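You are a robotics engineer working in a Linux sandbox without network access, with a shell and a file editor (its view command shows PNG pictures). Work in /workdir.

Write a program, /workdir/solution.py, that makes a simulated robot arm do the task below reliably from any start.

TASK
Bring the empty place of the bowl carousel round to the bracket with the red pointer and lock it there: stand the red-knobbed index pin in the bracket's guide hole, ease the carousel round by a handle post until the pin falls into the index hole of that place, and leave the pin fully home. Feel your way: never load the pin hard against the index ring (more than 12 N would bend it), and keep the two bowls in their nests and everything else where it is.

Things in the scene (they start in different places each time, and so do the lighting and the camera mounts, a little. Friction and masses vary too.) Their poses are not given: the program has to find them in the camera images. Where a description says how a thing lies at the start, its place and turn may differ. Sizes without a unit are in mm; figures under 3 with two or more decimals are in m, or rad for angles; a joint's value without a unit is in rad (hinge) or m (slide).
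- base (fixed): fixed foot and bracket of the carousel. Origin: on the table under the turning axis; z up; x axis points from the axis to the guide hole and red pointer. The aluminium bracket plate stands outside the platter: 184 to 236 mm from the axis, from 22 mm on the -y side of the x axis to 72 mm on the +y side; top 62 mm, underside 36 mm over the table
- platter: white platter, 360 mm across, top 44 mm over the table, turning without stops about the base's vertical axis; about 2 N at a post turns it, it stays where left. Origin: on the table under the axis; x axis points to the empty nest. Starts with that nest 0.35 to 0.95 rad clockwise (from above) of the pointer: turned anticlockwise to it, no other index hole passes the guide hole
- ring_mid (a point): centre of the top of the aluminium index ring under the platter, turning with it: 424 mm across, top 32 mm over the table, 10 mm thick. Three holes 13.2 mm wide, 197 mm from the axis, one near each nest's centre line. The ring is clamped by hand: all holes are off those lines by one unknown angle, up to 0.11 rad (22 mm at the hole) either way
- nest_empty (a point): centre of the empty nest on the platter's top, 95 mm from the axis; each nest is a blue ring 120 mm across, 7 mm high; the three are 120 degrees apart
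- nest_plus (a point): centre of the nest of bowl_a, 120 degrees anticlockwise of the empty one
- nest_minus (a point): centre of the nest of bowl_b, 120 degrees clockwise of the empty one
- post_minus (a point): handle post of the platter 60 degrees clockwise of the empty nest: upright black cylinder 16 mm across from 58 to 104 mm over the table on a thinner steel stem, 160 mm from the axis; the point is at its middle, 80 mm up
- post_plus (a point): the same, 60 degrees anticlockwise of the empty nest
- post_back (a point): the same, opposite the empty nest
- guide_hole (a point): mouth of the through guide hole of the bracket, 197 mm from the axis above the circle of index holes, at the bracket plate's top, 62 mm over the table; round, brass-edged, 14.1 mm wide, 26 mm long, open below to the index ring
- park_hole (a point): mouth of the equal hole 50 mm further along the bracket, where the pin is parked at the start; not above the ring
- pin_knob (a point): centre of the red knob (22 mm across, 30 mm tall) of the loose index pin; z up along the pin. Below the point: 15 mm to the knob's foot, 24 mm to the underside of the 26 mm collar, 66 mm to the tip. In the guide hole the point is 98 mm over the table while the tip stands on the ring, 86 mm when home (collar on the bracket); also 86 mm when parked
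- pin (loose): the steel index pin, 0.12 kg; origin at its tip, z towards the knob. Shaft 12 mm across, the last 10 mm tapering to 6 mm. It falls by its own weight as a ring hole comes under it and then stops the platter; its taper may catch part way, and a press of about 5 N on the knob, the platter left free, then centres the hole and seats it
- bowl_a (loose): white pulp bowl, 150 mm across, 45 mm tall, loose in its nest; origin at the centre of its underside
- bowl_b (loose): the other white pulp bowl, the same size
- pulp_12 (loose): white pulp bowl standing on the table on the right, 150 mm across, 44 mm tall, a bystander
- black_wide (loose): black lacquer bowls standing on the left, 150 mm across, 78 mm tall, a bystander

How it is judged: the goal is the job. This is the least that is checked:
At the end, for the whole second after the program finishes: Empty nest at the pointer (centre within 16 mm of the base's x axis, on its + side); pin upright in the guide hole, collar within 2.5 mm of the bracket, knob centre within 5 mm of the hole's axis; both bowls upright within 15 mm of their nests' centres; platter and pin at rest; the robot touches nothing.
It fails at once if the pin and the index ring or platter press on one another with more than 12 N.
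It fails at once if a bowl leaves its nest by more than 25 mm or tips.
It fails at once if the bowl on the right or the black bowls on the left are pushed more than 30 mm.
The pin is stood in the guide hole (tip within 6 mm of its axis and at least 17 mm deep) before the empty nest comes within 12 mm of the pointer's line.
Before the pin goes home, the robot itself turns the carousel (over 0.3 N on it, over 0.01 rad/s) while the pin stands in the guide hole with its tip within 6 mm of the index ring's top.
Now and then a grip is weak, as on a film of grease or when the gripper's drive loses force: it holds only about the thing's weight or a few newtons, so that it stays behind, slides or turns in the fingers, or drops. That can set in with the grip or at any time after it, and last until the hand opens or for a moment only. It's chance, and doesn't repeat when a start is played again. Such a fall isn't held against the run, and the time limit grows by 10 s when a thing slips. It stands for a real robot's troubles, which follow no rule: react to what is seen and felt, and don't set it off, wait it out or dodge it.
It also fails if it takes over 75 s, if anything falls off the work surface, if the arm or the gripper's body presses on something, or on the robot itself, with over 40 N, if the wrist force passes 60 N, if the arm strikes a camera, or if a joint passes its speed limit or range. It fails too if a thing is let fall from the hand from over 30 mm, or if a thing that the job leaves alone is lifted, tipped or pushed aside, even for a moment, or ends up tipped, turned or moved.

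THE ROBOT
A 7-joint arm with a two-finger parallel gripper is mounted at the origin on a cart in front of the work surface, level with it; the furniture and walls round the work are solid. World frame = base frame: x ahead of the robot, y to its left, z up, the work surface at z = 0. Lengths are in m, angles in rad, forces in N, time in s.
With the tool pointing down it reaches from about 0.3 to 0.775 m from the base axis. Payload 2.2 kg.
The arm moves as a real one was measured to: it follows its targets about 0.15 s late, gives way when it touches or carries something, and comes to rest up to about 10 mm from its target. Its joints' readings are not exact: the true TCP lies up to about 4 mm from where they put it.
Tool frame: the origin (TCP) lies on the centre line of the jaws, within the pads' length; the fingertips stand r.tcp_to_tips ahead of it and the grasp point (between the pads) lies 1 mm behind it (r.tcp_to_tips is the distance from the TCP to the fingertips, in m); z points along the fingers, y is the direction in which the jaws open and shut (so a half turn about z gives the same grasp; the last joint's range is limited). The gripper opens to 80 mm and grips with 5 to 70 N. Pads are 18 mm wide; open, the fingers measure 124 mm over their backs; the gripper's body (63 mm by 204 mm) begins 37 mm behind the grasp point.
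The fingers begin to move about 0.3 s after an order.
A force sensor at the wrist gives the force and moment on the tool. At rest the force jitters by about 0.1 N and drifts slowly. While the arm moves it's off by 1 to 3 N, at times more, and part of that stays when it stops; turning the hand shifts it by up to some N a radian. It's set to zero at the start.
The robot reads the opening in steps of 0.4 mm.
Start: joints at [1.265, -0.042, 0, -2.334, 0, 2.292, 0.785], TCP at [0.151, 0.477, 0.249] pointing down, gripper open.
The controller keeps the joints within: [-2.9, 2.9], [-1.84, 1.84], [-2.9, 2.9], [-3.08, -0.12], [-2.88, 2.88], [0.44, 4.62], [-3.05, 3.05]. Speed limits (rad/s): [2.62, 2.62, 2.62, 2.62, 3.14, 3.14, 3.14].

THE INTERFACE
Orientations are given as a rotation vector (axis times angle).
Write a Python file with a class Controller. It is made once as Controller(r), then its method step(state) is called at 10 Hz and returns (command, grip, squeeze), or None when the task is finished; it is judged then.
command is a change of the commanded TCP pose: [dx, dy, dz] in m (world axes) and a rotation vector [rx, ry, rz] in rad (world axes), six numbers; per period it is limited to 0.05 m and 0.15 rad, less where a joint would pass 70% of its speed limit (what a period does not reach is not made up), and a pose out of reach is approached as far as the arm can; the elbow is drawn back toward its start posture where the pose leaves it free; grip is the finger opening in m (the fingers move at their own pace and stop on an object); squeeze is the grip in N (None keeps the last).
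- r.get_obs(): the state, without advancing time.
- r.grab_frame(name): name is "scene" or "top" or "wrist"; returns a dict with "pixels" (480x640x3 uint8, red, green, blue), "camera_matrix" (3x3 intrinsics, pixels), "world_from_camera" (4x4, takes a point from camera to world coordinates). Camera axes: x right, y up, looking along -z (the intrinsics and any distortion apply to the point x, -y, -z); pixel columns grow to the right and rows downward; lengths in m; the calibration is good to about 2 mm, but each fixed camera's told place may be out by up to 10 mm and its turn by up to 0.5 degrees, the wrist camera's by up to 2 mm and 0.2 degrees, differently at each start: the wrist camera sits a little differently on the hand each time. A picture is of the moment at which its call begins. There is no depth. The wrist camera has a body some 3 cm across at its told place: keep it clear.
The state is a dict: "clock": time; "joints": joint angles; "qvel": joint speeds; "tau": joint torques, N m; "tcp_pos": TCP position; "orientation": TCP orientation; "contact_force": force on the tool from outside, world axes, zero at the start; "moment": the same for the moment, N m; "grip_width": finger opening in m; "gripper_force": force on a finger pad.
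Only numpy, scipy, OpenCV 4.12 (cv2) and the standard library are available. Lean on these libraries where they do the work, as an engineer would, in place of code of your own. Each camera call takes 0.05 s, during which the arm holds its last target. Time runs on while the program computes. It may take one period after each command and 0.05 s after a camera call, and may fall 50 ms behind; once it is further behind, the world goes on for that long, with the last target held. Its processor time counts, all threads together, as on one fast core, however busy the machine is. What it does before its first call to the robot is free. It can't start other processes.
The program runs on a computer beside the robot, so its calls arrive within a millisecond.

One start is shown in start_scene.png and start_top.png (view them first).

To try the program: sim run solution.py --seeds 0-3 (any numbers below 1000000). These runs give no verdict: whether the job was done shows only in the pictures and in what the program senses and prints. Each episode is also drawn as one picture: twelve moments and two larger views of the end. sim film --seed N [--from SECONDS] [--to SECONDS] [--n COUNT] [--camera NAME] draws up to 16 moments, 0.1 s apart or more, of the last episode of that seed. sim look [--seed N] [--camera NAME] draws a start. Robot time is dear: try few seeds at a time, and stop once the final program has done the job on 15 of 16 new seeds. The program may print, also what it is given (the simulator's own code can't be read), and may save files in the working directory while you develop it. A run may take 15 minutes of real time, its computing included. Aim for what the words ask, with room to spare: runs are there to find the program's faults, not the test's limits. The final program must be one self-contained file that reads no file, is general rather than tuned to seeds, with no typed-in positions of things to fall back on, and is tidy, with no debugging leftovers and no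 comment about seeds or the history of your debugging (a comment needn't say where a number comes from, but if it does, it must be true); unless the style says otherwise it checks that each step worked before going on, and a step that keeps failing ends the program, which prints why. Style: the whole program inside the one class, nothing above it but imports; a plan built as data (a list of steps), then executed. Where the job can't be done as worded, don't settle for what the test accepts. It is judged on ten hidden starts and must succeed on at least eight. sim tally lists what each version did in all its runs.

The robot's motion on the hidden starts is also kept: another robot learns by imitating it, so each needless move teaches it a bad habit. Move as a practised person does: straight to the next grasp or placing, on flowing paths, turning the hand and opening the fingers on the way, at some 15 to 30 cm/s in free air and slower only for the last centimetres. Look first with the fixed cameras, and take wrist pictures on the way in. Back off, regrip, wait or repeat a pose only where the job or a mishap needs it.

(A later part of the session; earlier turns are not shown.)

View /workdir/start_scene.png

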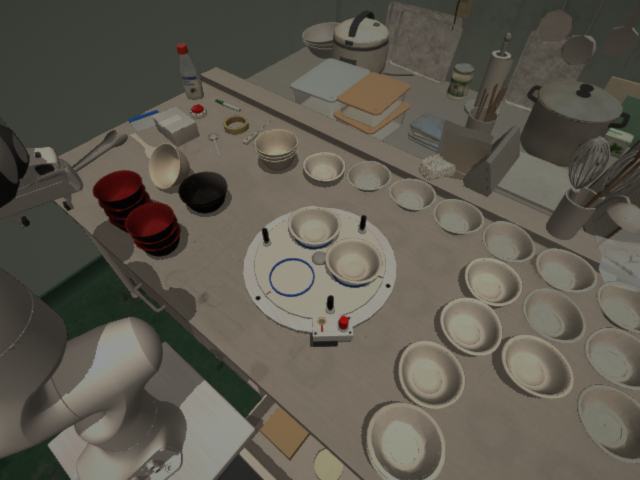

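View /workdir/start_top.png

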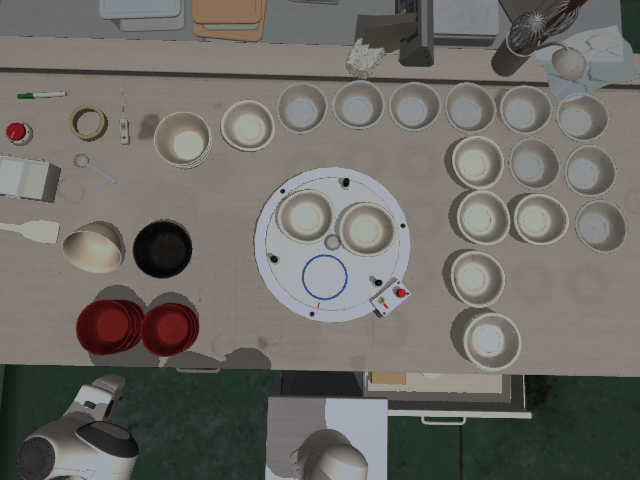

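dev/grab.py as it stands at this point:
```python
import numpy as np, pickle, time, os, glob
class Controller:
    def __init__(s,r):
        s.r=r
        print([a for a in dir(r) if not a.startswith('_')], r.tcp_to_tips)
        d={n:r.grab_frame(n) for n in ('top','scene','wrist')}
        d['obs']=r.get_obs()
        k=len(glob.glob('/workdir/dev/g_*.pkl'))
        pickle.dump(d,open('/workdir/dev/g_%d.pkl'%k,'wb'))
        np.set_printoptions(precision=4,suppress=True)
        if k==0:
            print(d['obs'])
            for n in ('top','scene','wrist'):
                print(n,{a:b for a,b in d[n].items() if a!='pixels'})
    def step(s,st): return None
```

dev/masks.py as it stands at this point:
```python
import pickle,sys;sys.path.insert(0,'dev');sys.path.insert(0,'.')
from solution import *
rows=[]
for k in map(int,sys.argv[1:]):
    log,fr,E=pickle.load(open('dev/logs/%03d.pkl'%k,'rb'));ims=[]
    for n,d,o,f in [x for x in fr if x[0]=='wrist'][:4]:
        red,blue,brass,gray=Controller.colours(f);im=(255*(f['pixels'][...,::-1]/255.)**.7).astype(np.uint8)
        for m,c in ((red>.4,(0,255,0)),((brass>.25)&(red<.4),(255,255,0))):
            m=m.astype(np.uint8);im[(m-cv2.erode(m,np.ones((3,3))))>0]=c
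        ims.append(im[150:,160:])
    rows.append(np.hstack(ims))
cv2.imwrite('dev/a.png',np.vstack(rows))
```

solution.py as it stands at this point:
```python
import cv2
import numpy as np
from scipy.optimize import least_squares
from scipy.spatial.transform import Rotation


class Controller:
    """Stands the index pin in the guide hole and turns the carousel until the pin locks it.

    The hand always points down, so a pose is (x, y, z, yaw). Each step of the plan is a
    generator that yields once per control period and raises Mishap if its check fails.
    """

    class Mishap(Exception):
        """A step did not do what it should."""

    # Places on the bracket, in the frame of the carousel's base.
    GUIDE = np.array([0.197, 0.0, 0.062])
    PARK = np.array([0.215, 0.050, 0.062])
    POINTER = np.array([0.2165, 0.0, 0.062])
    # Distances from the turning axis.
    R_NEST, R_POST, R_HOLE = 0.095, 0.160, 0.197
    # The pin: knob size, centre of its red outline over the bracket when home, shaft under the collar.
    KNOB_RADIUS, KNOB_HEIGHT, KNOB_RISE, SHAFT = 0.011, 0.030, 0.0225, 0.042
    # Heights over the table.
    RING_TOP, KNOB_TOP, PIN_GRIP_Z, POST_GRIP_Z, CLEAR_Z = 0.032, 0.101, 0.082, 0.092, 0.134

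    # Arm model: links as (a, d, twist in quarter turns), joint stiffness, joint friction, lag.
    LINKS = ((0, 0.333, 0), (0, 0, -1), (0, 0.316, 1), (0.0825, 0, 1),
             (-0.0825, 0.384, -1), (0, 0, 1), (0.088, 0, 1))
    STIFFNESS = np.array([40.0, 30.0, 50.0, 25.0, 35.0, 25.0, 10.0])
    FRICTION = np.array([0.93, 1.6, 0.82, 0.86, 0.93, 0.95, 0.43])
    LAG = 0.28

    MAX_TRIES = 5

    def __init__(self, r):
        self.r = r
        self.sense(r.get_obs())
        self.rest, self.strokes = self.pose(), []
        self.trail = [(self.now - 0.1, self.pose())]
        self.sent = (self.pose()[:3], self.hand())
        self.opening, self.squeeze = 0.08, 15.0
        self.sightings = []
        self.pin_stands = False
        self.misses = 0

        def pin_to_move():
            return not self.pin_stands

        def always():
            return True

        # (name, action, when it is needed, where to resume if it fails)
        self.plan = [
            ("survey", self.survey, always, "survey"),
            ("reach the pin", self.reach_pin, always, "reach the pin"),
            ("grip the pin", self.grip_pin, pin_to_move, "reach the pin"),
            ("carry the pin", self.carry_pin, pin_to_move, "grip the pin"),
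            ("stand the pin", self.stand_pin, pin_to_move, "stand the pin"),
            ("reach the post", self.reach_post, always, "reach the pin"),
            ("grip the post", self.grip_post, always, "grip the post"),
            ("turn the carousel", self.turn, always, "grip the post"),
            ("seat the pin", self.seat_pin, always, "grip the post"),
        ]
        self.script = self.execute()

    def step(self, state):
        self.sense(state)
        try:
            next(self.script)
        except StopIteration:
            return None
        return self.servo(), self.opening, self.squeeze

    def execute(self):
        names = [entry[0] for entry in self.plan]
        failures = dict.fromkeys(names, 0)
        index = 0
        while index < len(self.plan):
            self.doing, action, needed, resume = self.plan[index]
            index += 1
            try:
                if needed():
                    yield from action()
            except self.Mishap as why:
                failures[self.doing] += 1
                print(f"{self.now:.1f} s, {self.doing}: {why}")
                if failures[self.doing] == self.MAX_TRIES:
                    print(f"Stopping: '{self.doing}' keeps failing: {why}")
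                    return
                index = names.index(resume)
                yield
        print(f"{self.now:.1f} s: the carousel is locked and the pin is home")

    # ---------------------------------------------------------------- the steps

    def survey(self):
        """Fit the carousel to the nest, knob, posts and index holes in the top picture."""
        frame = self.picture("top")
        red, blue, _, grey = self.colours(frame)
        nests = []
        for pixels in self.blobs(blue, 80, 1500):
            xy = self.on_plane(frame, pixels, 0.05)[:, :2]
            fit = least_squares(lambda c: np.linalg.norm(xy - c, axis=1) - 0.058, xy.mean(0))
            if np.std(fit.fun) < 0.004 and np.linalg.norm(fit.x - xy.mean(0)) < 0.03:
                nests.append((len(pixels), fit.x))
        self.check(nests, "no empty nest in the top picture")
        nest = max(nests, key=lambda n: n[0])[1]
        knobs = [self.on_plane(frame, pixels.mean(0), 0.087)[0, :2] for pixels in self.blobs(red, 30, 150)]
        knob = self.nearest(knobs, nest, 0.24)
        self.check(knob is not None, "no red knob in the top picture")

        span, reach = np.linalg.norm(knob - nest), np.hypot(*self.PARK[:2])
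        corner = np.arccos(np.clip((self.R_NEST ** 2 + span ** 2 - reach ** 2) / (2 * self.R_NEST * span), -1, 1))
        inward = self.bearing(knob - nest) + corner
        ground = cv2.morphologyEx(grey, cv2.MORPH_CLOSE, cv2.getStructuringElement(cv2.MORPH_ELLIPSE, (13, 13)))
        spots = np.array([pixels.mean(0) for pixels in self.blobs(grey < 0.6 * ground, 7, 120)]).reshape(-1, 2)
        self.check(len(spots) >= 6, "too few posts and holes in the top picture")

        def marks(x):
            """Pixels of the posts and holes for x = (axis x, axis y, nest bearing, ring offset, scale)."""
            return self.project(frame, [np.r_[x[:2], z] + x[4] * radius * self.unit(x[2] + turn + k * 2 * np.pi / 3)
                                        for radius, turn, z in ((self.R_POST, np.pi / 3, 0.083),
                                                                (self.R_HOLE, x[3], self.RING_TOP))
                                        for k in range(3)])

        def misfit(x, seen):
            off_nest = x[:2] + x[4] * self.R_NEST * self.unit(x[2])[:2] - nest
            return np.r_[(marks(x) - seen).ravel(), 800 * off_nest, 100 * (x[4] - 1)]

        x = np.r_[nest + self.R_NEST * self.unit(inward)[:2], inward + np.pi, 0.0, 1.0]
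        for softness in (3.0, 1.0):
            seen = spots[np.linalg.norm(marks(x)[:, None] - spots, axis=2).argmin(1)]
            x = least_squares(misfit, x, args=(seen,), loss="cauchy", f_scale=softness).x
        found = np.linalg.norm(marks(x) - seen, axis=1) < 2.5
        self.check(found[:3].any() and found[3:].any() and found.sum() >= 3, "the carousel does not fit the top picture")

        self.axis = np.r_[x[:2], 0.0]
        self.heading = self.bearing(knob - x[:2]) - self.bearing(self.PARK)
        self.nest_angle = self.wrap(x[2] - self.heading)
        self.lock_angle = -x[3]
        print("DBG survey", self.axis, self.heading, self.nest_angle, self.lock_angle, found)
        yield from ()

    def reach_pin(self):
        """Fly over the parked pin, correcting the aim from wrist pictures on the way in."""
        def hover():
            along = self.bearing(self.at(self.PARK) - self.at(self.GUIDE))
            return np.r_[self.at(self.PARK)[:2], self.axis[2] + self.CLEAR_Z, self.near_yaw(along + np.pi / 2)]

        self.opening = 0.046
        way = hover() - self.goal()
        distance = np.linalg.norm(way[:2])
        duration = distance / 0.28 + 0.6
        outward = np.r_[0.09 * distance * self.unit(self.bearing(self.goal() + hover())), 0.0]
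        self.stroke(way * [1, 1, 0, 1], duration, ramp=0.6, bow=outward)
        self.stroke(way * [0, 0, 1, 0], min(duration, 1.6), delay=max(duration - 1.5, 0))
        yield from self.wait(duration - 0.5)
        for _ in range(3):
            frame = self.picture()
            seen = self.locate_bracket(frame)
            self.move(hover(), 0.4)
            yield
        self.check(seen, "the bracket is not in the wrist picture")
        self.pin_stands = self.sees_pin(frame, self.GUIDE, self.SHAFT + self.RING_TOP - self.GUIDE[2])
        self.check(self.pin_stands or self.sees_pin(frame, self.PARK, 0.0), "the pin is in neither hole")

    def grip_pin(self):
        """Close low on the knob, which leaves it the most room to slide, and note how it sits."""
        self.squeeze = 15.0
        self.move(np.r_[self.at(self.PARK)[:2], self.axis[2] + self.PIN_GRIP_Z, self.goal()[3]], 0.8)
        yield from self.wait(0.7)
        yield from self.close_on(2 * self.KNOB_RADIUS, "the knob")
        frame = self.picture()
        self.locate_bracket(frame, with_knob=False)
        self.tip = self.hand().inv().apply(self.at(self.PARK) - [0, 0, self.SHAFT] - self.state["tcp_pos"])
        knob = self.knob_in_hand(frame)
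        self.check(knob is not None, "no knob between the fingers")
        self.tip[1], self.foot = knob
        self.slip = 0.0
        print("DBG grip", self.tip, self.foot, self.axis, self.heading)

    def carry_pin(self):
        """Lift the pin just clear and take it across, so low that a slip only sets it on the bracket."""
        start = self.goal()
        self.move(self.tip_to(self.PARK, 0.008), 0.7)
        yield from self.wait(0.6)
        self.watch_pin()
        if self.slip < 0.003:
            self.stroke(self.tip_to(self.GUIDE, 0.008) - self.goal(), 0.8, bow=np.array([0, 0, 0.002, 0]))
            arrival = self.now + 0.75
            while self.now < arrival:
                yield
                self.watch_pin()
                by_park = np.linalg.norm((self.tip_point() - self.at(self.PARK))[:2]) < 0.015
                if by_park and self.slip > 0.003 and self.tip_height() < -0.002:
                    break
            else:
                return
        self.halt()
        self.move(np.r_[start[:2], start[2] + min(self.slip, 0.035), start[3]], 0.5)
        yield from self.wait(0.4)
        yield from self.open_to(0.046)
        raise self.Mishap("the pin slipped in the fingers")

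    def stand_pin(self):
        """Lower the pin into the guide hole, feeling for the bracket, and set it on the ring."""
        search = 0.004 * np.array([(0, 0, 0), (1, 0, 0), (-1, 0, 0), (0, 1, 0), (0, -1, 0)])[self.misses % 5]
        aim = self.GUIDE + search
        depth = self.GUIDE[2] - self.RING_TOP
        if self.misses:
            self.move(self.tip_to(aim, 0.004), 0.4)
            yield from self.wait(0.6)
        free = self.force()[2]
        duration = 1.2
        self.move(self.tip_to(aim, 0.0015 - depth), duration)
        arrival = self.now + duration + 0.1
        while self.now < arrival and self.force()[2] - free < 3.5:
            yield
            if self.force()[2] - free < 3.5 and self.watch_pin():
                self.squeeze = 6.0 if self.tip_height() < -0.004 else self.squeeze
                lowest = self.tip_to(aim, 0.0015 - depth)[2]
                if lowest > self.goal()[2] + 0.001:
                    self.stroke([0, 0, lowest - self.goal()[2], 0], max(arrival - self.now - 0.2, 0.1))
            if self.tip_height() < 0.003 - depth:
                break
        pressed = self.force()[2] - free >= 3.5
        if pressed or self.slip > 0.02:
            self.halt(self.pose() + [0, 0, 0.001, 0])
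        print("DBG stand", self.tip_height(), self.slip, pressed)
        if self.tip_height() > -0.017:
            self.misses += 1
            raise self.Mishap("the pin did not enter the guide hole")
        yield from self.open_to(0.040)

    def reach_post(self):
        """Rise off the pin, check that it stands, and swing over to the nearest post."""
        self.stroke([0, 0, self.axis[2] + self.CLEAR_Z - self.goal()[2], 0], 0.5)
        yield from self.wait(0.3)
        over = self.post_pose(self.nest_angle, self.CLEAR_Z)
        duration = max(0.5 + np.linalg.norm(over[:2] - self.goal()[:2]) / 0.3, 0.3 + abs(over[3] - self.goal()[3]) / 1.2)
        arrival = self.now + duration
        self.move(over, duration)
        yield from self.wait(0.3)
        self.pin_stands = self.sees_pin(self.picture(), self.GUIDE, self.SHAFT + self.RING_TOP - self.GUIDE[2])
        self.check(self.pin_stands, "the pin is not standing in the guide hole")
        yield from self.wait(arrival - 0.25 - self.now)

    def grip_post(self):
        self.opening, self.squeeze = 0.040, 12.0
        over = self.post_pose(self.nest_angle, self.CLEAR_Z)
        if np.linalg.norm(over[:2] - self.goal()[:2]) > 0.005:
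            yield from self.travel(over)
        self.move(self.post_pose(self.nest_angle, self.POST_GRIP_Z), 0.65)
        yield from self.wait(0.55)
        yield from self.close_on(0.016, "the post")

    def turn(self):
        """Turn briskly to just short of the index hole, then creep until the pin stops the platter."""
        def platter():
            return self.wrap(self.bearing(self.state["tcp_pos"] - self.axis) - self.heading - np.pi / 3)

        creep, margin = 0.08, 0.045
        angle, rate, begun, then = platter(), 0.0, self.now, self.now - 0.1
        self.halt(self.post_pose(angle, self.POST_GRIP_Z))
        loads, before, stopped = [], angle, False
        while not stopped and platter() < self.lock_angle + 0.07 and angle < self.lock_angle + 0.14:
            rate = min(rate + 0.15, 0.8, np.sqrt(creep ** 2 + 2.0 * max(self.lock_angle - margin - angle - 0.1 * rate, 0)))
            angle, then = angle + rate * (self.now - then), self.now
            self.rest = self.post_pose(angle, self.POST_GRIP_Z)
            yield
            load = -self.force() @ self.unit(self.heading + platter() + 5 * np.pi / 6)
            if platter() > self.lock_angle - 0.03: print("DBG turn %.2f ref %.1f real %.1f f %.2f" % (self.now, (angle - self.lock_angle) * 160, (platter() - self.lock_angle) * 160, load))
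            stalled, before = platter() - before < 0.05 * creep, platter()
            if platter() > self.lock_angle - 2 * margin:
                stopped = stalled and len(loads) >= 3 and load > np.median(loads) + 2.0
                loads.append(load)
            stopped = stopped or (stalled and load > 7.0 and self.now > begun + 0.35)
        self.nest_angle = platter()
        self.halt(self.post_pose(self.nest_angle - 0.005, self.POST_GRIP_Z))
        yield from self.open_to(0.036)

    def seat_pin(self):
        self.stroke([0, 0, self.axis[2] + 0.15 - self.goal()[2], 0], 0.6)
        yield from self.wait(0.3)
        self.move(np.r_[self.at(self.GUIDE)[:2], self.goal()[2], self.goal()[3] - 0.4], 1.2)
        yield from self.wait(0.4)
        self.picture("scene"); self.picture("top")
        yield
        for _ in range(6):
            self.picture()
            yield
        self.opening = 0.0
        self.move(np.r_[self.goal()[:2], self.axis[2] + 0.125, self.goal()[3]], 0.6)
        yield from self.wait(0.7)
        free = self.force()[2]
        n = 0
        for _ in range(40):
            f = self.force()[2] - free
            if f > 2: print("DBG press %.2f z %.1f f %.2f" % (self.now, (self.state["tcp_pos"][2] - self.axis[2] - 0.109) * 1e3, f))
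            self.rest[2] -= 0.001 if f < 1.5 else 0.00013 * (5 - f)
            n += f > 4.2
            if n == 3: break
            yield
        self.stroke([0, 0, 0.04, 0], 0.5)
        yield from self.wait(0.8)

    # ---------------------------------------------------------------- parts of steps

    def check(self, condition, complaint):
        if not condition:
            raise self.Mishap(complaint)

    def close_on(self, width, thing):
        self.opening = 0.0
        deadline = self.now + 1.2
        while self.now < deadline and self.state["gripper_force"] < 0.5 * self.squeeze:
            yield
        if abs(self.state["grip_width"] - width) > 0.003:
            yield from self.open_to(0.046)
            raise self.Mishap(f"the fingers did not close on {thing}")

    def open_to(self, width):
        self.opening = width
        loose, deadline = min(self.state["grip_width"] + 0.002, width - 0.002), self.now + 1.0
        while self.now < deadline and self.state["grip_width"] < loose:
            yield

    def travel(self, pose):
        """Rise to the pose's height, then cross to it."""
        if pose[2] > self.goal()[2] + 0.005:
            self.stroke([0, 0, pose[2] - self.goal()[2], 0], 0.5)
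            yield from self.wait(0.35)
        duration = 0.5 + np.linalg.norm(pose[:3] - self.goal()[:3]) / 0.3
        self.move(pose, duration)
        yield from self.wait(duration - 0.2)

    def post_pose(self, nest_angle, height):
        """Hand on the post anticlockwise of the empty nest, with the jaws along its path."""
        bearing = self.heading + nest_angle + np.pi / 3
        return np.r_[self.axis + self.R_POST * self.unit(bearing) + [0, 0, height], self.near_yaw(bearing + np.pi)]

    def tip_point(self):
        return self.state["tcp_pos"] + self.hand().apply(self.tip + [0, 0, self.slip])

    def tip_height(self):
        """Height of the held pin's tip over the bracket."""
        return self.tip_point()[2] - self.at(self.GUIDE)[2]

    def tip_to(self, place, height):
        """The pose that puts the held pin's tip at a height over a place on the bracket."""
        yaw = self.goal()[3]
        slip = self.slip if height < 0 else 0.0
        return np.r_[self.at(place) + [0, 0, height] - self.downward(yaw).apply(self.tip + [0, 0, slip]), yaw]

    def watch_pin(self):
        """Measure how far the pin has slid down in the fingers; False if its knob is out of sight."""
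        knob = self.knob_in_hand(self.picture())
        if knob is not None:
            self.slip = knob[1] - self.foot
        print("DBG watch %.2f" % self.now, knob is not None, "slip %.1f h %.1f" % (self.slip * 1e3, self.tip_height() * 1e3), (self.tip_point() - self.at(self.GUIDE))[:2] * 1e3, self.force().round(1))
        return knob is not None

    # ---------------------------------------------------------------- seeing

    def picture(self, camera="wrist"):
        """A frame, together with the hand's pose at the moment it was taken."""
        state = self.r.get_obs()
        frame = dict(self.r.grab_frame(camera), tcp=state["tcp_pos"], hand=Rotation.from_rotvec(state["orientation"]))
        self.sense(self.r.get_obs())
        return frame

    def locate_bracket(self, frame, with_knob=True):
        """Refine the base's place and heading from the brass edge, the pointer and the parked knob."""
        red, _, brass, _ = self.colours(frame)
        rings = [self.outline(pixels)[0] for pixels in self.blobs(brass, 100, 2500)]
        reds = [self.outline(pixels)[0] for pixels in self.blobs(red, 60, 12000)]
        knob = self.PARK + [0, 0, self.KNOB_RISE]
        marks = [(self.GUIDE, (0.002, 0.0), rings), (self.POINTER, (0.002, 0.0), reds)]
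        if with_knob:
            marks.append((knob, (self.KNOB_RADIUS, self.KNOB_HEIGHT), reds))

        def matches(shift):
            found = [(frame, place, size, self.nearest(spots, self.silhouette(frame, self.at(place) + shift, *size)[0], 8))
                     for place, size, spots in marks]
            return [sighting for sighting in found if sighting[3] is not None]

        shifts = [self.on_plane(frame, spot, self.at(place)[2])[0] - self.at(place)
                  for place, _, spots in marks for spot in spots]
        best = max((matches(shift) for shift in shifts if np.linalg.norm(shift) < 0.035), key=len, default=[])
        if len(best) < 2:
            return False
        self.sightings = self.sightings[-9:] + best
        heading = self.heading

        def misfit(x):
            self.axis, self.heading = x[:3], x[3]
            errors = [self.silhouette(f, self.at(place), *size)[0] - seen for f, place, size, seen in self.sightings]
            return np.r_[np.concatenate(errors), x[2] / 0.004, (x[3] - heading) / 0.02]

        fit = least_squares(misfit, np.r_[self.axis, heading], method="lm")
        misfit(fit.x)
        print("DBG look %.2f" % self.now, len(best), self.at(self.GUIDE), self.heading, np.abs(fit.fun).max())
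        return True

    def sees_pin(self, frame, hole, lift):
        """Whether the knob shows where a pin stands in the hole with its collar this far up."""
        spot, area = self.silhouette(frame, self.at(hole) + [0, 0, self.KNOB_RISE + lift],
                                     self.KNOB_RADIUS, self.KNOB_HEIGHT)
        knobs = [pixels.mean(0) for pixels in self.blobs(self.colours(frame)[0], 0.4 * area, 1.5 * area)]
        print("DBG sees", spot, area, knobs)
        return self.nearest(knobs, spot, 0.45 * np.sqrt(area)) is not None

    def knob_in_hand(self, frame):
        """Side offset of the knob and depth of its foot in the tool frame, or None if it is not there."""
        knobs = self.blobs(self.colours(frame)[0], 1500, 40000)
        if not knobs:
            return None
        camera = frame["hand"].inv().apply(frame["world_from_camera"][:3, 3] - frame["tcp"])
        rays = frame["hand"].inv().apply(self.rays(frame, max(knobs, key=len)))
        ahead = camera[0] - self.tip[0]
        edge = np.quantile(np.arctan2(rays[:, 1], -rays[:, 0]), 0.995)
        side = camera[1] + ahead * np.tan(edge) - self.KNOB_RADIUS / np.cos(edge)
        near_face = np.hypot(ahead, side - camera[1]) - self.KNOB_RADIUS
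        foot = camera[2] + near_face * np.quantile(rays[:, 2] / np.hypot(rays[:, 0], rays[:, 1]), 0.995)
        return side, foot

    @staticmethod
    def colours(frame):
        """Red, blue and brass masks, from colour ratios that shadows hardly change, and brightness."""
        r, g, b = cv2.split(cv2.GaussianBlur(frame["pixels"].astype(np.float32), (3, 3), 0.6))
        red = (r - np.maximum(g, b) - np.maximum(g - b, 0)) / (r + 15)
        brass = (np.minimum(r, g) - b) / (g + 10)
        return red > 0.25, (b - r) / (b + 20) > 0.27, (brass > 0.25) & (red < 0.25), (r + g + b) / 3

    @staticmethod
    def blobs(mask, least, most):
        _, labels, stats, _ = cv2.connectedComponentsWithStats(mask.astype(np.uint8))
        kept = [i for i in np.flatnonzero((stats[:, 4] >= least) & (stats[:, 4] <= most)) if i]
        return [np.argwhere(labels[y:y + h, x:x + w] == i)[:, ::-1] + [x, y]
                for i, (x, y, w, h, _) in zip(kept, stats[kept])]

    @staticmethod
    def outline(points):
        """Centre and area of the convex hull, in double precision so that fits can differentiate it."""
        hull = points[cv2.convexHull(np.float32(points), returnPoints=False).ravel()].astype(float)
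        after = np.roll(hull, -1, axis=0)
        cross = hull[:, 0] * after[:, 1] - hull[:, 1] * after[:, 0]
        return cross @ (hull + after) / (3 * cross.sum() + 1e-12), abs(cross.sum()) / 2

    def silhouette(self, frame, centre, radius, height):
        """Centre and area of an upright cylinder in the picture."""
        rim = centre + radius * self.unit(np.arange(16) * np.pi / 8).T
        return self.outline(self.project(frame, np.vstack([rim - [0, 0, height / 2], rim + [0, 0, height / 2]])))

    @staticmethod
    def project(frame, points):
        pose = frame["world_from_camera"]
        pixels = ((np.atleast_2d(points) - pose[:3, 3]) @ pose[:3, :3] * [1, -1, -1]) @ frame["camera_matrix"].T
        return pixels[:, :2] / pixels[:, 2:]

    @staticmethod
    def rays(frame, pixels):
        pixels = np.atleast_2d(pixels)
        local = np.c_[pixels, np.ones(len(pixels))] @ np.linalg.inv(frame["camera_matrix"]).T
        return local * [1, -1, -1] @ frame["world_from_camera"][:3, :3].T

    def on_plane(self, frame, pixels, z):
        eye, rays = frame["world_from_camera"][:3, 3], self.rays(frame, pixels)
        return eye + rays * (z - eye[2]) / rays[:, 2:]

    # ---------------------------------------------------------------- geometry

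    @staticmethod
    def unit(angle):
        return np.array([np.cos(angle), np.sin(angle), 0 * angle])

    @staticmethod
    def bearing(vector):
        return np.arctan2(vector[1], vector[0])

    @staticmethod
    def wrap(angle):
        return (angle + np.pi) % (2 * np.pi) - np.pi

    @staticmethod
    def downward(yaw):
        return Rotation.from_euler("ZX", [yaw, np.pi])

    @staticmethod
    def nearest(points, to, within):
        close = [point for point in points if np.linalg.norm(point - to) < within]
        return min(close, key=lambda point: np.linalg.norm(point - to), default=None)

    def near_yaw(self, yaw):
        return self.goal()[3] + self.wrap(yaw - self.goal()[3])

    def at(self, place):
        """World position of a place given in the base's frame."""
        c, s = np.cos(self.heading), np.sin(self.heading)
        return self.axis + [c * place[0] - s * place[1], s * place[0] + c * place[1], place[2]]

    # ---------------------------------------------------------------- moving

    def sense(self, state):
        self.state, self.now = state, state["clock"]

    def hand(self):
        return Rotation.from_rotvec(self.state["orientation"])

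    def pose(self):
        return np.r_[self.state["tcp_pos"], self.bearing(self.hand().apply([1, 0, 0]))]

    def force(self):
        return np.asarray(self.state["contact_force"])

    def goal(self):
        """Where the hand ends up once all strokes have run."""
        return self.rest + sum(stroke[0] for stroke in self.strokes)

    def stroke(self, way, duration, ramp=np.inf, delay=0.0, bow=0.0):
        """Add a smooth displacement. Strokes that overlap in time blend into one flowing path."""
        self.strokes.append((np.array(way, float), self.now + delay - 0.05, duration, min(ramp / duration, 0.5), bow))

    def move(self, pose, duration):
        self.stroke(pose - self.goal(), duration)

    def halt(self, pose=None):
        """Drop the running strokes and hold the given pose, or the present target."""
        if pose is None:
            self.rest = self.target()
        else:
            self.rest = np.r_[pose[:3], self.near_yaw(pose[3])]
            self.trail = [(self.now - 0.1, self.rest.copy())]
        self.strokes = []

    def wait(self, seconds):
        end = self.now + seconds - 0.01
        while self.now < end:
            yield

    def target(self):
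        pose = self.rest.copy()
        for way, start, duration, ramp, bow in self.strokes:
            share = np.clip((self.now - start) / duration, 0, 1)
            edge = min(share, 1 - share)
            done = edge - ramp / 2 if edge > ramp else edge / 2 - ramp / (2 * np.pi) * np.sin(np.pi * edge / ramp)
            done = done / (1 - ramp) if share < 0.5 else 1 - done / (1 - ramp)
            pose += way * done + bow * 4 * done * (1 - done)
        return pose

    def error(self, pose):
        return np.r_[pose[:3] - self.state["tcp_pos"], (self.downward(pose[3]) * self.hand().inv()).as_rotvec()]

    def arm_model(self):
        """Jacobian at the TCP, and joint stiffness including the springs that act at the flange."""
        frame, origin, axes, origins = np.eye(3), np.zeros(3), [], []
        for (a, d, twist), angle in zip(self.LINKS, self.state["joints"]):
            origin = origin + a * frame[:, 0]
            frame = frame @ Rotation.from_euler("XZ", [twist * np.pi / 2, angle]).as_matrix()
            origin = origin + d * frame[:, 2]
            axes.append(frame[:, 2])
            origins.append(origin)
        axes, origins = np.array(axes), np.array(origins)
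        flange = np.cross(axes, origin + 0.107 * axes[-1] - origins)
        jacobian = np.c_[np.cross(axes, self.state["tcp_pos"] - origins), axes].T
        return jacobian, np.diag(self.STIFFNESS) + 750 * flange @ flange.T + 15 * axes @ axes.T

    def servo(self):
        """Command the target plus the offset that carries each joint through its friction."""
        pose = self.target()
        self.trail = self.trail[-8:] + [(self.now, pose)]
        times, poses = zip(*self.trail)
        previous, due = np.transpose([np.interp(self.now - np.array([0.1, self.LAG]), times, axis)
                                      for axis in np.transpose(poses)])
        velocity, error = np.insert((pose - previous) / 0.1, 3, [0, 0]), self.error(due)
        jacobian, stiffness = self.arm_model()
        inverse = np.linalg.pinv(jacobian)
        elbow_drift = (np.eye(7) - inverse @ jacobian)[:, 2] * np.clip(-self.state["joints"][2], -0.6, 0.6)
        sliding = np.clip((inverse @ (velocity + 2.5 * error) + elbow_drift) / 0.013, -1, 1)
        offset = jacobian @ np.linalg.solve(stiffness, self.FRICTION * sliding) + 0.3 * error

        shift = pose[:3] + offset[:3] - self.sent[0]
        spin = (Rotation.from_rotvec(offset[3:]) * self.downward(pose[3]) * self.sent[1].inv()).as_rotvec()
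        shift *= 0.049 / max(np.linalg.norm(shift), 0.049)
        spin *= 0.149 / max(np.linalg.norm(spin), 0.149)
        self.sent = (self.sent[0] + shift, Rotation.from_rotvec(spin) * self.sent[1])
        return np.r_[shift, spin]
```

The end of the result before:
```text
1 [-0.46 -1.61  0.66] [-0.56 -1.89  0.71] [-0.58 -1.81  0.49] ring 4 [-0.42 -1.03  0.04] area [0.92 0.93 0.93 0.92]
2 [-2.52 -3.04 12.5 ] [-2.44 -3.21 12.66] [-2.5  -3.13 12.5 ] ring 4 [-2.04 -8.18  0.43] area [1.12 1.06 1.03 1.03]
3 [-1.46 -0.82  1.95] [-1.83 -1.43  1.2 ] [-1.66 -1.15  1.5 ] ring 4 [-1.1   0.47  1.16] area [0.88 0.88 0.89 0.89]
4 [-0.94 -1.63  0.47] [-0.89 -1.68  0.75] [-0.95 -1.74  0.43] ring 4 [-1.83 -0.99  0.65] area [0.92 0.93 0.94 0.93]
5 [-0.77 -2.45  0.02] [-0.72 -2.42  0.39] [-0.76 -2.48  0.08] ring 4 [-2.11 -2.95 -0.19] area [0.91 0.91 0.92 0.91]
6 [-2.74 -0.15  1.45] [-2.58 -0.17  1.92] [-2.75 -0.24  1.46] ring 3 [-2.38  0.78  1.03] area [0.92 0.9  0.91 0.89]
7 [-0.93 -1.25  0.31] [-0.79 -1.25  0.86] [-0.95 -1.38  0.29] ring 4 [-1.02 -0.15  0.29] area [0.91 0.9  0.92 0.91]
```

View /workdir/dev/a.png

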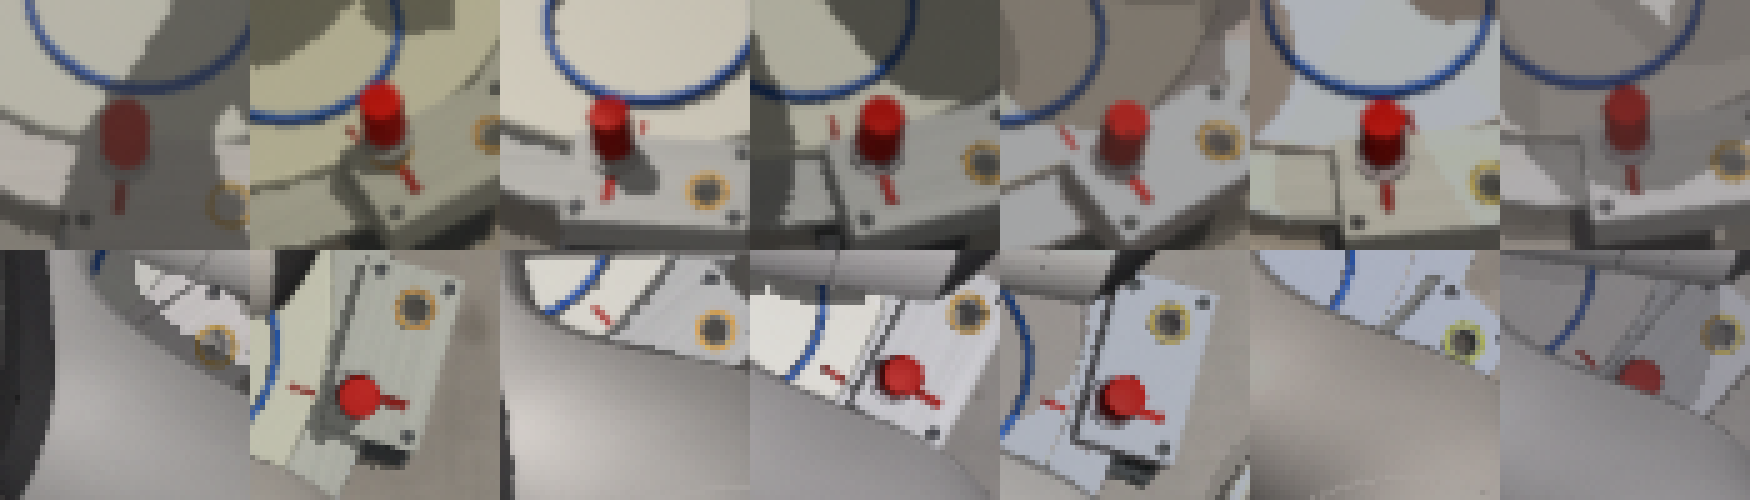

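```bash
cd /workdir; python3 - <<'E'
s=open('solution.py').read()
def sub(a,b,new):
    global s
    i=s.index(a);j=s.index(b,i);s=s[:i]+new+s[j:]
def rep(a,b):
    global s
    assert s.count(a)==1,(a,s.count(a));s=s.replace(a,b)
sub('    # Distances from the turning axis.','    # Arm model','''    # Distances from the turning axis, and the radius of a nest's blue ring.
    R_NEST, R_POST, R_HOLE, NEST_RING = 0.095, 0.160, 0.197, 0.058
    # The pin: knob size, centre of its red outline over the collar's underside, shaft under the collar.
    KNOB_RADIUS, KNOB_HEIGHT, KNOB_RISE, SHAFT = 0.011, 0.030, 0.0228, 0.042
    # From the bracket's top down to the index ring, and the collar's height while the tip stands there.
    DEPTH, STANDING = 0.030, 0.012
    POST_WIDTH = 0.016
    # Heights over the table: the nest's ring, the top of the knob when home, and the TCP's working heights.
    NEST_Z, KNOB_TOP = 0.050, 0.101
    PIN_GRIP_Z, POST_GRIP_Z, CLEAR_Z, LOOK_Z = 0.082, 0.092, 0.134, 0.170

''')
sub('        self.sightings = []','        self.script =','''        self.sightings = []
        self.pin_stands, self.pin_home = False, False
        self.misses, self.sweeps = 0, 0

        def always():
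            return True

        def pin_parked():
            return not self.pin_stands

        def pin_proud():
            return not self.pin_home

        # (name, action, when it is needed, where to resume if it fails)
        self.plan = [
            ("survey", self.survey, always, "survey"),
            ("reach the pin", self.reach_pin, always, "reach the pin"),
            ("grip the pin", self.grip_pin, pin_parked, "reach the pin"),
            ("lift the pin", self.lift_pin, pin_parked, "grip the pin"),
            ("carry the pin", self.carry_pin, pin_parked, "reach the pin"),
            ("stand the pin", self.stand_pin, pin_parked, "stand the pin"),
            ("leave the pin", self.leave_pin, pin_parked, "reach the pin"),
            ("grip the post", self.grip_post, always, "grip the post"),
            ("turn the carousel", self.turn, always, "grip the post"),
            ("look at the pin", self.look_at_pin, always, "grip the post"),
            ("press the pin", self.press_pin, pin_proud, "press the pin"),
            ("confirm the pin", self.confirm_pin, pin_proud, "grip the post"),
        ]
''')
rep('self.on_plane(frame, pixels, 0.05)','self.on_plane(frame, pixels, self.NEST_Z)')
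rep('axis=1) - 0.058,','axis=1) - self.NEST_RING,')
rep('''        spots = np.array([pixels.mean(0) for pixels in self.blobs(grey < 0.6 * ground, 7, 120)]).reshape(-1, 2)
''','''        spots = np.array([pixels.mean(0) for level in (0.35, 0.6) for pixels in self.blobs(grey < level * ground, 6, 120)])
''')
rep('x[3], self.RING_TOP))','x[3], self.GUIDE[2] - self.DEPTH))')
sub('        yield from self.wait(duration - 0.5)','    # ---------------------------------------------------------------- parts of steps','''        yield from self.wait(duration - 0.5)
        for _ in range(3):
            frame = self.picture()
            self.locate_bracket(frame)
            self.move(hover(), 0.4)
            yield
        self.check(self.sightings, "the bracket is not in the wrist picture")
        self.pin_stands = self.find_knob(frame, self.GUIDE, self.STANDING) is not None
        self.check(self.pin_stands or self.find_knob(frame, self.PARK, 0.0) is not None, "the pin is in neither hole")

    def grip_pin(self):
        """Close low on the knob, which leaves it the most room to slide, and note how it sits."""
        self.squeeze = 15.0
        yield from self.grip(np.r_[self.at(self.PARK)[:2], self.axis[2] + self.PIN_GRIP_Z, self.goal()[3]],
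                             2 * self.KNOB_RADIUS, "the knob")
        frame = self.picture()
        self.locate_bracket(frame)
        self.grasp = self.goal()
        self.tip = self.hand().inv().apply(self.at(self.PARK) - [0, 0, self.SHAFT] - self.state["tcp_pos"])
        knob = self.knob_in_hand(frame)
        self.check(knob is not None, "no knob shows between the fingers")
        (self.tip[1], self.foot), self.slip = knob, 0.0
        print("DBG grip", self.tip, self.foot, self.axis, self.heading)

    def lift_pin(self):
        self.move(self.tip_to(self.PARK, 0.008), 0.7)
        yield from self.wait(0.6)
        if not self.watch_pin() or self.slip > 0.003:
            yield from self.put_back()
            raise self.Mishap("the pin slipped in the fingers")

    def carry_pin(self):
        """Take the pin across so low that a slip only sets its tip on the bracket."""
        self.stroke(self.tip_to(self.GUIDE, 0.008) - self.goal(), 0.8, bow=np.array([0, 0, 0.003, 0]))
        arrival = self.now + 0.7
        while self.now < arrival:
            yield
            held = self.watch_pin()
            sunk = self.slip > 0.003 and self.tip_height() < -0.003
            if (sunk or not held) and np.linalg.norm((self.tip_point() - self.at(self.GUIDE))[:2]) > 0.03:
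                yield from self.put_back()
                raise self.Mishap("the pin slid back into its parking hole")

    def stand_pin(self):
        """Lower the pin onto the ring, slowly enough that no contact on the way can load it hard."""
        aim = self.GUIDE + 0.004 * np.array([(0, 0, 0), (1, 0, 0), (-1, 0, 0), (0, 1, 0), (0, -1, 0)])[self.misses % 5]
        if self.misses:
            self.move(self.tip_to(aim, 0.004), 0.4)
            yield from self.wait(0.6)
        free, then, deadline = self.force()[2], self.now - 0.1, self.now + 2.5
        held, touched = self.holding_pin(), False
        while held and not touched and self.tip_height() > 0.006 - self.DEPTH and self.now < deadline:
            gap = self.goal()[2] - self.tip_to(aim, 0.0015 - self.DEPTH)[2]
            self.rest[2] -= min(gap, 0.025 * (self.now - then))
            self.squeeze = 7.0 if self.tip_height() < -0.004 else 15.0
            then = self.now
            yield
            held = self.force()[2] - free > 3.0 or self.watch_pin()
            touched = self.force()[2] - free > 3.0
        if touched or not held or self.slip > 0.003:
            self.halt(self.pose() + [0, 0, 0.001, 0])
        print("DBG stand", self.tip_height(), self.slip, touched, held)
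        if held and self.tip_height() > -0.015:
            self.misses += 1
            raise self.Mishap("the pin did not enter the guide hole")
        yield from self.open_to(0.040)

    def leave_pin(self):
        """Rise off the pin and set out for the post, checking on the way that the pin stands."""
        arrival = yield from self.set_out(self.post_pose(self.nest_angle, self.CLEAR_Z))
        yield from self.wait(0.3)
        self.pin_stands = self.find_knob(self.picture(), self.GUIDE, self.STANDING) is not None
        self.check(self.pin_stands, "the pin is not standing in the guide hole")
        yield from self.wait(arrival - 0.25 - self.now)

    def grip_post(self):
        self.opening, self.squeeze = 0.040, 12.0
        over = self.post_pose(self.nest_angle, self.CLEAR_Z)
        if np.linalg.norm(over[:2] - self.goal()[:2]) > 0.008:
            arrival = yield from self.set_out(over)
            yield from self.wait(arrival - 0.25 - self.now)
        yield from self.grip(self.post_pose(self.nest_angle, self.POST_GRIP_Z), self.POST_WIDTH, "the post")

    def turn(self):
        """Turn briskly to just short of the index hole, then creep until the pin stops the platter."""
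        sense = 1.0 if self.nest_angle < self.lock_angle else -1.0
        creep, margin = 0.085, 0.04 + 0.03 * self.sweeps

        def progress():
            """The platter's angle past the expected lock; a post that pries the jaws open lags the hand."""
            hand = self.wrap(self.bearing(self.state["tcp_pos"] - self.axis) - self.heading - np.pi / 3)
            return sense * (hand - self.lock_angle) - pried() / 2 / self.R_POST

        def pried():
            return max(self.state["grip_width"] - self.POST_WIDTH - 0.001, 0.0)

        def pose(past):
            return self.post_pose(self.lock_angle + sense * past, self.POST_GRIP_Z)

        led = reached = progress()
        rate, begun, then, loads = 0.0, self.now, self.now - 0.1, []
        self.halt(pose(led))
        held, stopped = True, False
        while held and not stopped and reached < margin + 0.03 and led < reached + 0.4:
            rate = min(rate + 0.15, 0.8, np.sqrt(creep ** 2 + 2.0 * max(-margin - led - 0.1 * rate, 0)))
            led, then = led + rate * (self.now - then), self.now
            self.rest = pose(led)
            yield
            stalled = progress() - reached < 0.05 * creep and self.now > begun + 0.35
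            reached = progress()
            load = -sense * self.force() @ self.unit(self.bearing(self.state["tcp_pos"] - self.axis) + np.pi / 2)
            if reached > -0.02: print("DBG turn %.2f ref %.1f real %.1f f %.2f" % (self.now, led * 160, reached * 160, load))
            if reached > -2.5 * margin and not stalled:
                loads.append(load)
            stopped = stalled and load > min(np.median(loads) + 2.0 if len(loads) > 2 else np.inf, 7.0)
            held = self.state["grip_width"] > self.POST_WIDTH - 0.003 and pried() < 0.006
        self.nest_angle = self.lock_angle + sense * reached
        self.halt(pose(reached - 0.005))
        yield from self.open_to(0.036)
        self.check(held or reached > -margin, "the post slipped in the fingers")
        self.sweeps += 1

    def look_at_pin(self):
        """Withdraw towards the pin and see how far it has fallen."""
        rise = yield from self.measure_pin()
        self.check(rise < self.STANDING - 0.0012, "the pin has not found the index hole")
        self.rise = rise

    def press_pin(self):
        """With the platter free, press the knob with the shut fingertips at about 5 N."""
        self.opening = 0.0
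        touch = self.axis[2] + self.KNOB_TOP + self.rise + self.r.tcp_to_tips
        over = np.r_[self.at(self.GUIDE)[:2], self.goal()[2:]]
        self.move(over, 0.7)
        self.stroke([0, 0, touch + 0.006 - over[2], 0], 0.9, delay=0.1)
        yield from self.wait(1.2)
        free, firm, deadline = self.force()[2], 0, self.now + 6.0
        while firm < 4 and self.now < deadline and self.pose()[2] > touch - self.rise - 0.005:
            load = self.force()[2] - free
            print("DBG press %.2f z %.1f f %.2f" % (self.now, (self.state["tcp_pos"][2] - touch + self.rise) * 1e3, load))
            self.rest[2] -= 0.0008 if load < 1.5 else 0.00015 * (5.0 - load)
            firm = firm + 1 if load > 4.0 else 0
            yield
        self.halt(self.pose())

    def confirm_pin(self):
        rise = yield from self.measure_pin()
        self.check(self.pin_home, f"the pin stays {1000 * rise:.0f} mm short of home")

''')
sub('    def close_on(','    def post_pose(','''    def grip(self, pose, width, thing):
        """Come down on a thing, the fingers shutting as the hand arrives."""
        duration = 0.35 + 8.0 * np.linalg.norm(pose[:3] - self.goal()[:3])
        self.move(pose, duration)
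        free, shut = self.force()[2], self.now + duration - 0.21
        while self.now < shut + 1.2 and (self.opening or self.state["gripper_force"] < 0.5 * self.squeeze):
            yield
            if self.now > shut:
                self.opening = 0.0
            if self.force()[2] - free > 10.0 and self.state["grip_width"] > width + 0.005:
                self.halt(self.pose())
                break
        if abs(self.state["grip_width"] - width) > 0.003:
            yield from self.open_to(0.046)
            raise self.Mishap(f"the fingers did not close on {thing}")

    def open_to(self, width):
        """Open the fingers, and wait until they are clear of the knob or post."""
        self.opening = width
        deadline = self.now + 1.0
        while self.now < deadline and self.state["grip_width"] < 2 * self.KNOB_RADIUS + 0.002:
            yield

    def put_back(self):
        """Return a slipping pin to its parking hole, stopping above the knob in case it has dropped out."""
        self.halt()
        above = max(self.axis[2] + self.KNOB_TOP + self.r.tcp_to_tips + 0.008, 0.0)
        if self.holding_pin():
            self.move(np.r_[self.grasp[:2], above, self.grasp[3]], 0.4)
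            yield from self.wait(0.5)
        if self.holding_pin():
            self.move(self.grasp + [0, 0, min(self.slip + 0.003, 0.02), 0], 0.4)
            yield from self.wait(0.2)
        yield from self.open_to(0.046)

    def set_out(self, pose):
        """Start rising, then start across to the pose once clear; returns the time of arrival."""
        rise = pose[2] - self.goal()[2]
        if rise > 0.005:
            self.stroke([0, 0, rise, 0], 0.4 + 3.0 * rise)
            yield from self.wait(0.3)
        way = pose - self.goal()
        duration = max(0.5 + np.linalg.norm(way[:3]) / 0.3, 0.3 + abs(way[3]) / 1.2)
        self.stroke(way, duration)
        return self.now + duration

    def measure_pin(self):
        """Move to a view of the pin and triangulate its knob against the empty parking hole.

        Returns the collar's height over the bracket, and notes whether the job is done.
        """
        self.opening = 0.036
        pin, post = self.at(self.GUIDE), self.post_pose(self.lock_angle, 0.0)
        view = np.r_[pin[:2] + 0.3 * (post[:2] - pin[:2]), self.axis[2] + self.LOOK_Z, post[3]]
        if np.linalg.norm(self.goal()[:2] - pin[:2]) < 0.05:
            view[:2] = (pin[:2] + post[:2]) / 2
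        arrival = yield from self.set_out(view)
        yield from self.wait(arrival - 0.45 - self.now)
        knobs, holes = [], []
        while self.now < arrival + 0.2:
            frame = self.picture()
            knobs.append((frame, self.find_knob(frame, self.GUIDE, self.STANDING / 2, whole=True)))
            holes.append((frame, self.nearest(self.marks(frame)[0], self.project(frame, self.at(self.PARK))[0], 25)))
            yield
        self.locate_platter(frame)
        knob = self.triangulate(knobs, pin + [0, 0, self.KNOB_RISE], self.KNOB_RADIUS, self.KNOB_HEIGHT)
        hole = self.triangulate(holes, self.at(self.PARK), 0.002, 0.0)
        self.check(knob is not None, "the pin is not to be seen in the guide hole")
        rise = knob[2] - self.KNOB_RISE - (pin if hole is None else hole)[2]
        print("DBG rise", rise, knob - pin, hole if hole is None else hole - self.at(self.PARK), [k[1] is not None for k in knobs], self.nest_angle, self.lock_angle)
        self.check(abs(self.R_NEST * np.sin(self.nest_angle)) < 0.016, "the empty nest is not at the pointer")
        self.pin_home = rise < 0.0015
        return rise

''')
rep("above = max(self.axis[2] + self.KNOB_TOP + self.r.tcp_to_tips + 0.008, 0.0)","above = self.axis[2] + self.KNOB_TOP + self.r.tcp_to_tips + 0.008")
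rep('''        slip = self.slip if height < 0 else 0.0
        return np.r_[self.at(place) + [0, 0, height] - self.downward(yaw).apply(self.tip + [0, 0, slip]), yaw]
''','''        return np.r_[self.at(place) + [0, 0, height] - self.downward(yaw).apply(self.tip + [0, 0, self.slip]), yaw]

    def holding_pin(self):
        return self.state["grip_width"] > 2 * self.KNOB_RADIUS - 0.002
''')
rep("False if its knob is out of sight","False if it has left them")
rep("        return knob is not None\n","        return self.holding_pin()\n")
sub('    def locate_bracket(','    def knob_in_hand(','''    def marks(self, frame):
        """Pixel centres of the brass edges and of the pointer, leaving out any that are partly hidden."""
        red, _, brass, _ = self.colours(frame)

        def whole(mask, least, most):
            shapes = [self.outline(self.on_plane(frame, pixels, self.at(self.GUIDE)[2])[:, :2])
                      for pixels in self.blobs(mask, 60, 3000)]
            return [self.project(frame, np.r_[centre, self.at(self.GUIDE)[2]])[0]
                    for centre, area in shapes if least < area < most]

        return whole(brass, 310e-6, 450e-6), whole(red, 60e-6, 110e-6)

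    def locate_bracket(self, frame):
        """Refine the base's place and heading from the guide hole's brass edge and the pointer."""
        rings, pointers = self.marks(frame)
        guide = self.at(self.GUIDE)
        for ring in rings:
            shift = self.on_plane(frame, ring, guide[2])[0] - guide
            pointer = self.nearest(pointers, self.project(frame, self.at(self.POINTER) + shift)[0], 6)
            if np.linalg.norm(shift) < 0.04 and pointer is not None:
                self.sightings = self.sightings[-8:] + [(frame, self.GUIDE, ring), (frame, self.POINTER, pointer)]
                break
        else:
            return
        heading = self.heading

        def misfit(x):
            self.axis, self.heading = x[:3], x[3]
            errors = [self.project(view, self.at(place))[0] - seen for view, place, seen in self.sightings]
            return np.r_[np.concatenate(errors), x[2] / 0.008, (x[3] - heading) / 0.02]

        fit = least_squares(misfit, np.r_[self.axis, heading], x_scale=0.01)
        misfit(fit.x)
        print("DBG look %.2f" % self.now, self.at(self.GUIDE), self.heading, np.abs(fit.fun).max())

    def locate_platter(self, frame):
        """Correct the empty nest's angle from its blue ring if the hand has lost track of it."""
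        pixels = np.argwhere(self.colours(frame)[1])[::20, ::-1]
        if len(pixels) < 50:
            return
        points = self.on_plane(frame, pixels, self.axis[2] + self.NEST_Z)
        angles = np.arange(-1.2, 0.5, 0.005)
        centres = self.axis + [0, 0, self.NEST_Z] + self.R_NEST * self.unit(self.heading + angles).T
        misses = np.abs(np.linalg.norm(points - centres[:, None], axis=2) - self.NEST_RING)
        best = np.minimum(misses, 0.005).sum(1).argmin()
        print("DBG platter", angles[best], self.nest_angle, (misses[best] < 0.004).sum(), len(pixels))
        if (misses[best] < 0.004).sum() > 50 and abs(angles[best] - self.nest_angle) > 0.05:
            self.nest_angle = angles[best]

    def find_knob(self, frame, hole, rise, whole=False):
        """Pixel centre of the knob, if it shows near where a pin in this hole would have it."""
        spot, area = self.silhouette(frame, self.at(hole) + [0, 0, self.KNOB_RISE + rise],
                                     self.KNOB_RADIUS, self.KNOB_HEIGHT)
        disc = cv2.getStructuringElement(cv2.MORPH_ELLIPSE, (19, 19))
        stout = cv2.morphologyEx(self.colours(frame)[0].astype(np.uint8), cv2.MORPH_OPEN, disc)
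        knobs = [pixels.mean(0) for pixels in self.blobs(stout, (0.75 if whole else 0.35) * area, 1.5 * area)
                 if not whole or (pixels.min() > 1 and (pixels.max(0) < np.array(stout.shape[::-1]) - 2).all())]
        return self.nearest(knobs, spot, 0.45 * np.sqrt(area))

    def triangulate(self, views, guess, radius, height):
        """Centre of an upright cylinder from (frame, pixel) views; None if they lie too close together."""
        views = [(frame, seen) for frame, seen in views if seen is not None]
        if len(views) < 2 or np.linalg.norm(views[0][0]["tcp"] - views[-1][0]["tcp"]) < 0.025:
            return None
        return least_squares(lambda centre: np.concatenate([self.silhouette(frame, centre, radius, height)[0] - seen
                                                            for frame, seen in views]), guess, x_scale=0.01).x

''')
open('solution.py','w').write(s)
E
cat > dev/off.py <<'E'
import pickle,sys,glob,time;sys.path.insert(0,'dev');sys.path.insert(0,'.')
from solution import *
np.set_printoptions(precision=4,suppress=True,linewidth=200)
def mk(f):
    c=Controller.__new__(Controller);c.picture=lambda n:f;c.sightings=[];c.now=0;t=time.time();list(c.survey());c.t=time.time()-t;return c
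for k in range(10): c=mk(pickle.load(open('dev/g_%d.pkl'%k,'rb'))['top'])
print(c.t)
for k in range(1,8):
    print('log',k);log,fr,E=pickle.load(open('dev/logs/%03d.pkl'%k,'rb'));c=mk(fr[0][3])
    for n,d,o,f in fr[1:5]:
        t=time.time();c.locate_bracket(f);t=time.time()-t
        red,_,brass,_=c.colours(f);print('    ',round(t,3),[[round(c.outline(c.on_plane(f,p,c.at(c.GUIDE)[2])[:,:2])[1]*1e6) for p in c.blobs(m,60,3000)] for m in (brass,red)])
E
python3 dev/off.py
```

```text
DBG survey [ 0.5709 -0.0543  0.    ] -2.5278617194069244 -0.5137004413982318 -0.011100001135280617 [ True  True  True  True  True  True]
DBG survey [0.5839 0.1295 0.    ] -2.4706692421266996 -0.9159137355905926 0.05217884429186634 [ True  True  True  True  True  True]
DBG survey [ 0.5753 -0.0054  0.    ] -2.08748280094298 -0.8219811080893091 -0.07077345008979227 [ True  True  True  True  True  True]
DBG survey [0.5249 0.1499 0.    ] -1.8689821662877921 -0.7047721438829875 -0.01119203941053651 [ True  True  True  True  True  True]
DBG survey [ 0.6093 -0.0356  0.    ] -1.8870616161302238 -0.8218176520541274 -0.04144319951374008 [ True  True  True  True  True  True]
DBG survey [0.5955 0.0175 0.    ] -2.3357614779611438 -0.9257853712258104 0.09880816441421647 [ True  True  True  True  True  True]
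DBG survey [0.5902 0.0439 0.    ] -2.2616581163142437 -0.7576283632488678 -0.04017799438337576 [ True  True  True  True  True  True]
DBG survey [0.593  0.0362 0.    ] -2.369363922669416 -0.45874116152796063 -0.06528866070422769 [ True  True  True  True  True  True]
DBG survey [0.5518 0.007  0.    ] -1.9797612252583279 -0.7315204195241041 0.08349032478386749 [ True  True  True  True  True  True]
DBG survey [0.59   0.0394 0.    ] -2.5255899776751316 -0.40868959503014324 -0.021909237814052244 [ True  True  True  True  True  True]
0.017766952514648438
log 1
DBG survey [ 0.5709 -0.0543  0.    ] -2.5278617194069244 -0.5137004413982318 -0.011100001135280617 [ True  True  True  True  True  True]
DBG look 0.00 [ 0.4058 -0.1695  0.0622] -2.5261935159872313 0.12283833758021956
     0.006 [[362], [30, 78]]
DBG look 0.00 [ 0.406  -0.169   0.0631] -2.523176269490666 0.2526592759878099
     0.006 [[361], [34, 76]]
DBG look 0.00 [ 0.406  -0.169   0.0633] -2.5206645627743454 0.4685377416674896
     0.006 [[362], [33, 79]]
DBG look 0.00 [ 0.4059 -0.169   0.0636] -2.5192868706686307 1.0045105512763257
     0.006 [[373], [87]]
log 2
DBG survey [0.5249 0.1499 0.    ] -1.8689821662877921 -0.7047721438829875 -0.01119203941053651 [ True  True  True  True  True  True]
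DBG look 0.00 [ 0.473  -0.0502  0.0627] -1.8681345392814632 0.08238580733357752
     0.005 [[367], [29, 629, 79]]
DBG look 0.00 [ 0.4731 -0.0498  0.0633] -1.8668142270160795 0.17799258641940696
     0.005 [[367], [31, 631, 79]]
DBG look 0.00 [ 0.4731 -0.0496  0.0637] -1.8659828835719137 0.33293194242941127
     0.005 [[364], [32, 82]]
DBG look 0.00 [ 0.4731 -0.0495  0.0643] -1.8661593977645103 1.2658413436437286
     0.006 [[369], [85]]
log 3
DBG survey [0.5839 0.1295 0.    ] -2.4706692421266996 -0.9159137355905926 0.05217884429186634 [ True  True  True  True  True  True]
DBG look 0.00 [0.4218 0.0032 0.0621] -2.4702683075904948 0.028747563577269375
     0.005 [[357], [27, 76]]
DBG look 0.00 [0.4221 0.0038 0.0633] -2.4694092836175514 0.15750892354564205
     0.004 [[357], [29, 76]]
DBG look 0.00 [0.4221 0.0038 0.0632] -2.4692104794321446 0.14757462866544527
     0.005 [[352], [77]]
DBG look 0.00 [0.4225 0.0042 0.0642] -2.4698436605671286 0.6200552895003284
     0.005 [[363], [84]]
log 4
DBG survey [ 0.5753 -0.0054  0.    ] -2.08748280094298 -0.8219811080893091 -0.07077345008979227 [ True  True  True  True  True  True]
DBG look 0.00 [ 0.4775 -0.1676  0.0638] -2.087567418501926 0.22035837782696815
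     0.005 [[368], [31, 910, 81]]
DBG look 0.00 [ 0.4775 -0.1675  0.064 ] -2.088562406055495 0.28600067794650386
     0.005 [[361], [33, 81]]
DBG look 0.00 [ 0.4774 -0.1675  0.0641] -2.089569161318648 0.39504125945387614
     0.005 [[362], [81]]
DBG look 0.00 [ 0.4775 -0.1676  0.0645] -2.0902206702444874 0.8564402523819581
     0.006 [[372], [88]]
log 5
DBG survey [ 0.6093 -0.0356  0.    ] -1.8870616161302238 -0.8218176520541274 -0.04144319951374008 [ True  True  True  True  True  True]
DBG look 0.00 [ 0.5592 -0.226   0.0625] -1.8853536719037751 0.13635707331542335
     0.005 [[355], [34, 794, 82]]
DBG look 0.00 [ 0.5591 -0.226   0.0625] -1.8823384995617274 0.19038027181437656
     0.005 [[358], [35, 867, 77]]
DBG look 0.00 [ 0.559  -0.226   0.0627] -1.8796872927041908 0.5227971157400475
     0.005 [[358], [35, 81]]
DBG look 0.00 [ 0.5592 -0.2258  0.0636] -1.880200709978464 0.8706364270326503
     0.005 [[364], [84]]
log 6
DBG survey [0.5955 0.0175 0.    ] -2.3357614779611438 -0.9257853712258104 0.09880816441421647 [ True  True  True  True  True  True]
DBG look 0.00 [ 0.4632 -0.124   0.0616] -2.334998832503704 0.05781809957039741
     0.005 [[372], [33, 1092, 76]]
DBG look 0.00 [ 0.4631 -0.1241  0.0616] -2.333735019142794 0.28504215631591023
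     0.004 [[374], [33, 79]]
DBG look 0.00 [ 0.463  -0.1242  0.0615] -2.3331954565846535 0.3274284595619861
     0.005 [[372], [14, 80]]
DBG look 0.00 [ 0.4631 -0.1241  0.0622] -2.33369569372098 0.7938438470854976
     0.005 [[376], [84]]
log 7
DBG survey [0.5902 0.0439 0.    ] -2.2616581163142437 -0.7576283632488678 -0.04017799438337576 [ True  True  True  True  True  True]
DBG look 0.00 [ 0.4646 -0.1035  0.0638] -2.2621282362583806 0.22326203000656142
     0.005 [[357], [32, 1077, 77]]
DBG look 0.00 [ 0.4647 -0.1032  0.0644] -2.2631831091719077 0.3021156348621048
     0.005 [[360], [33, 76]]
DBG look 0.00 [ 0.4646 -0.1033  0.0645] -2.264798441777773 0.4676810886682006
     0.005 [[360], [34, 77]]
DBG look 0.00 [ 0.4646 -0.1034  0.0648] -2.2669809115932087 0.8485235112469809
     0.005 [[370], [84]]
```

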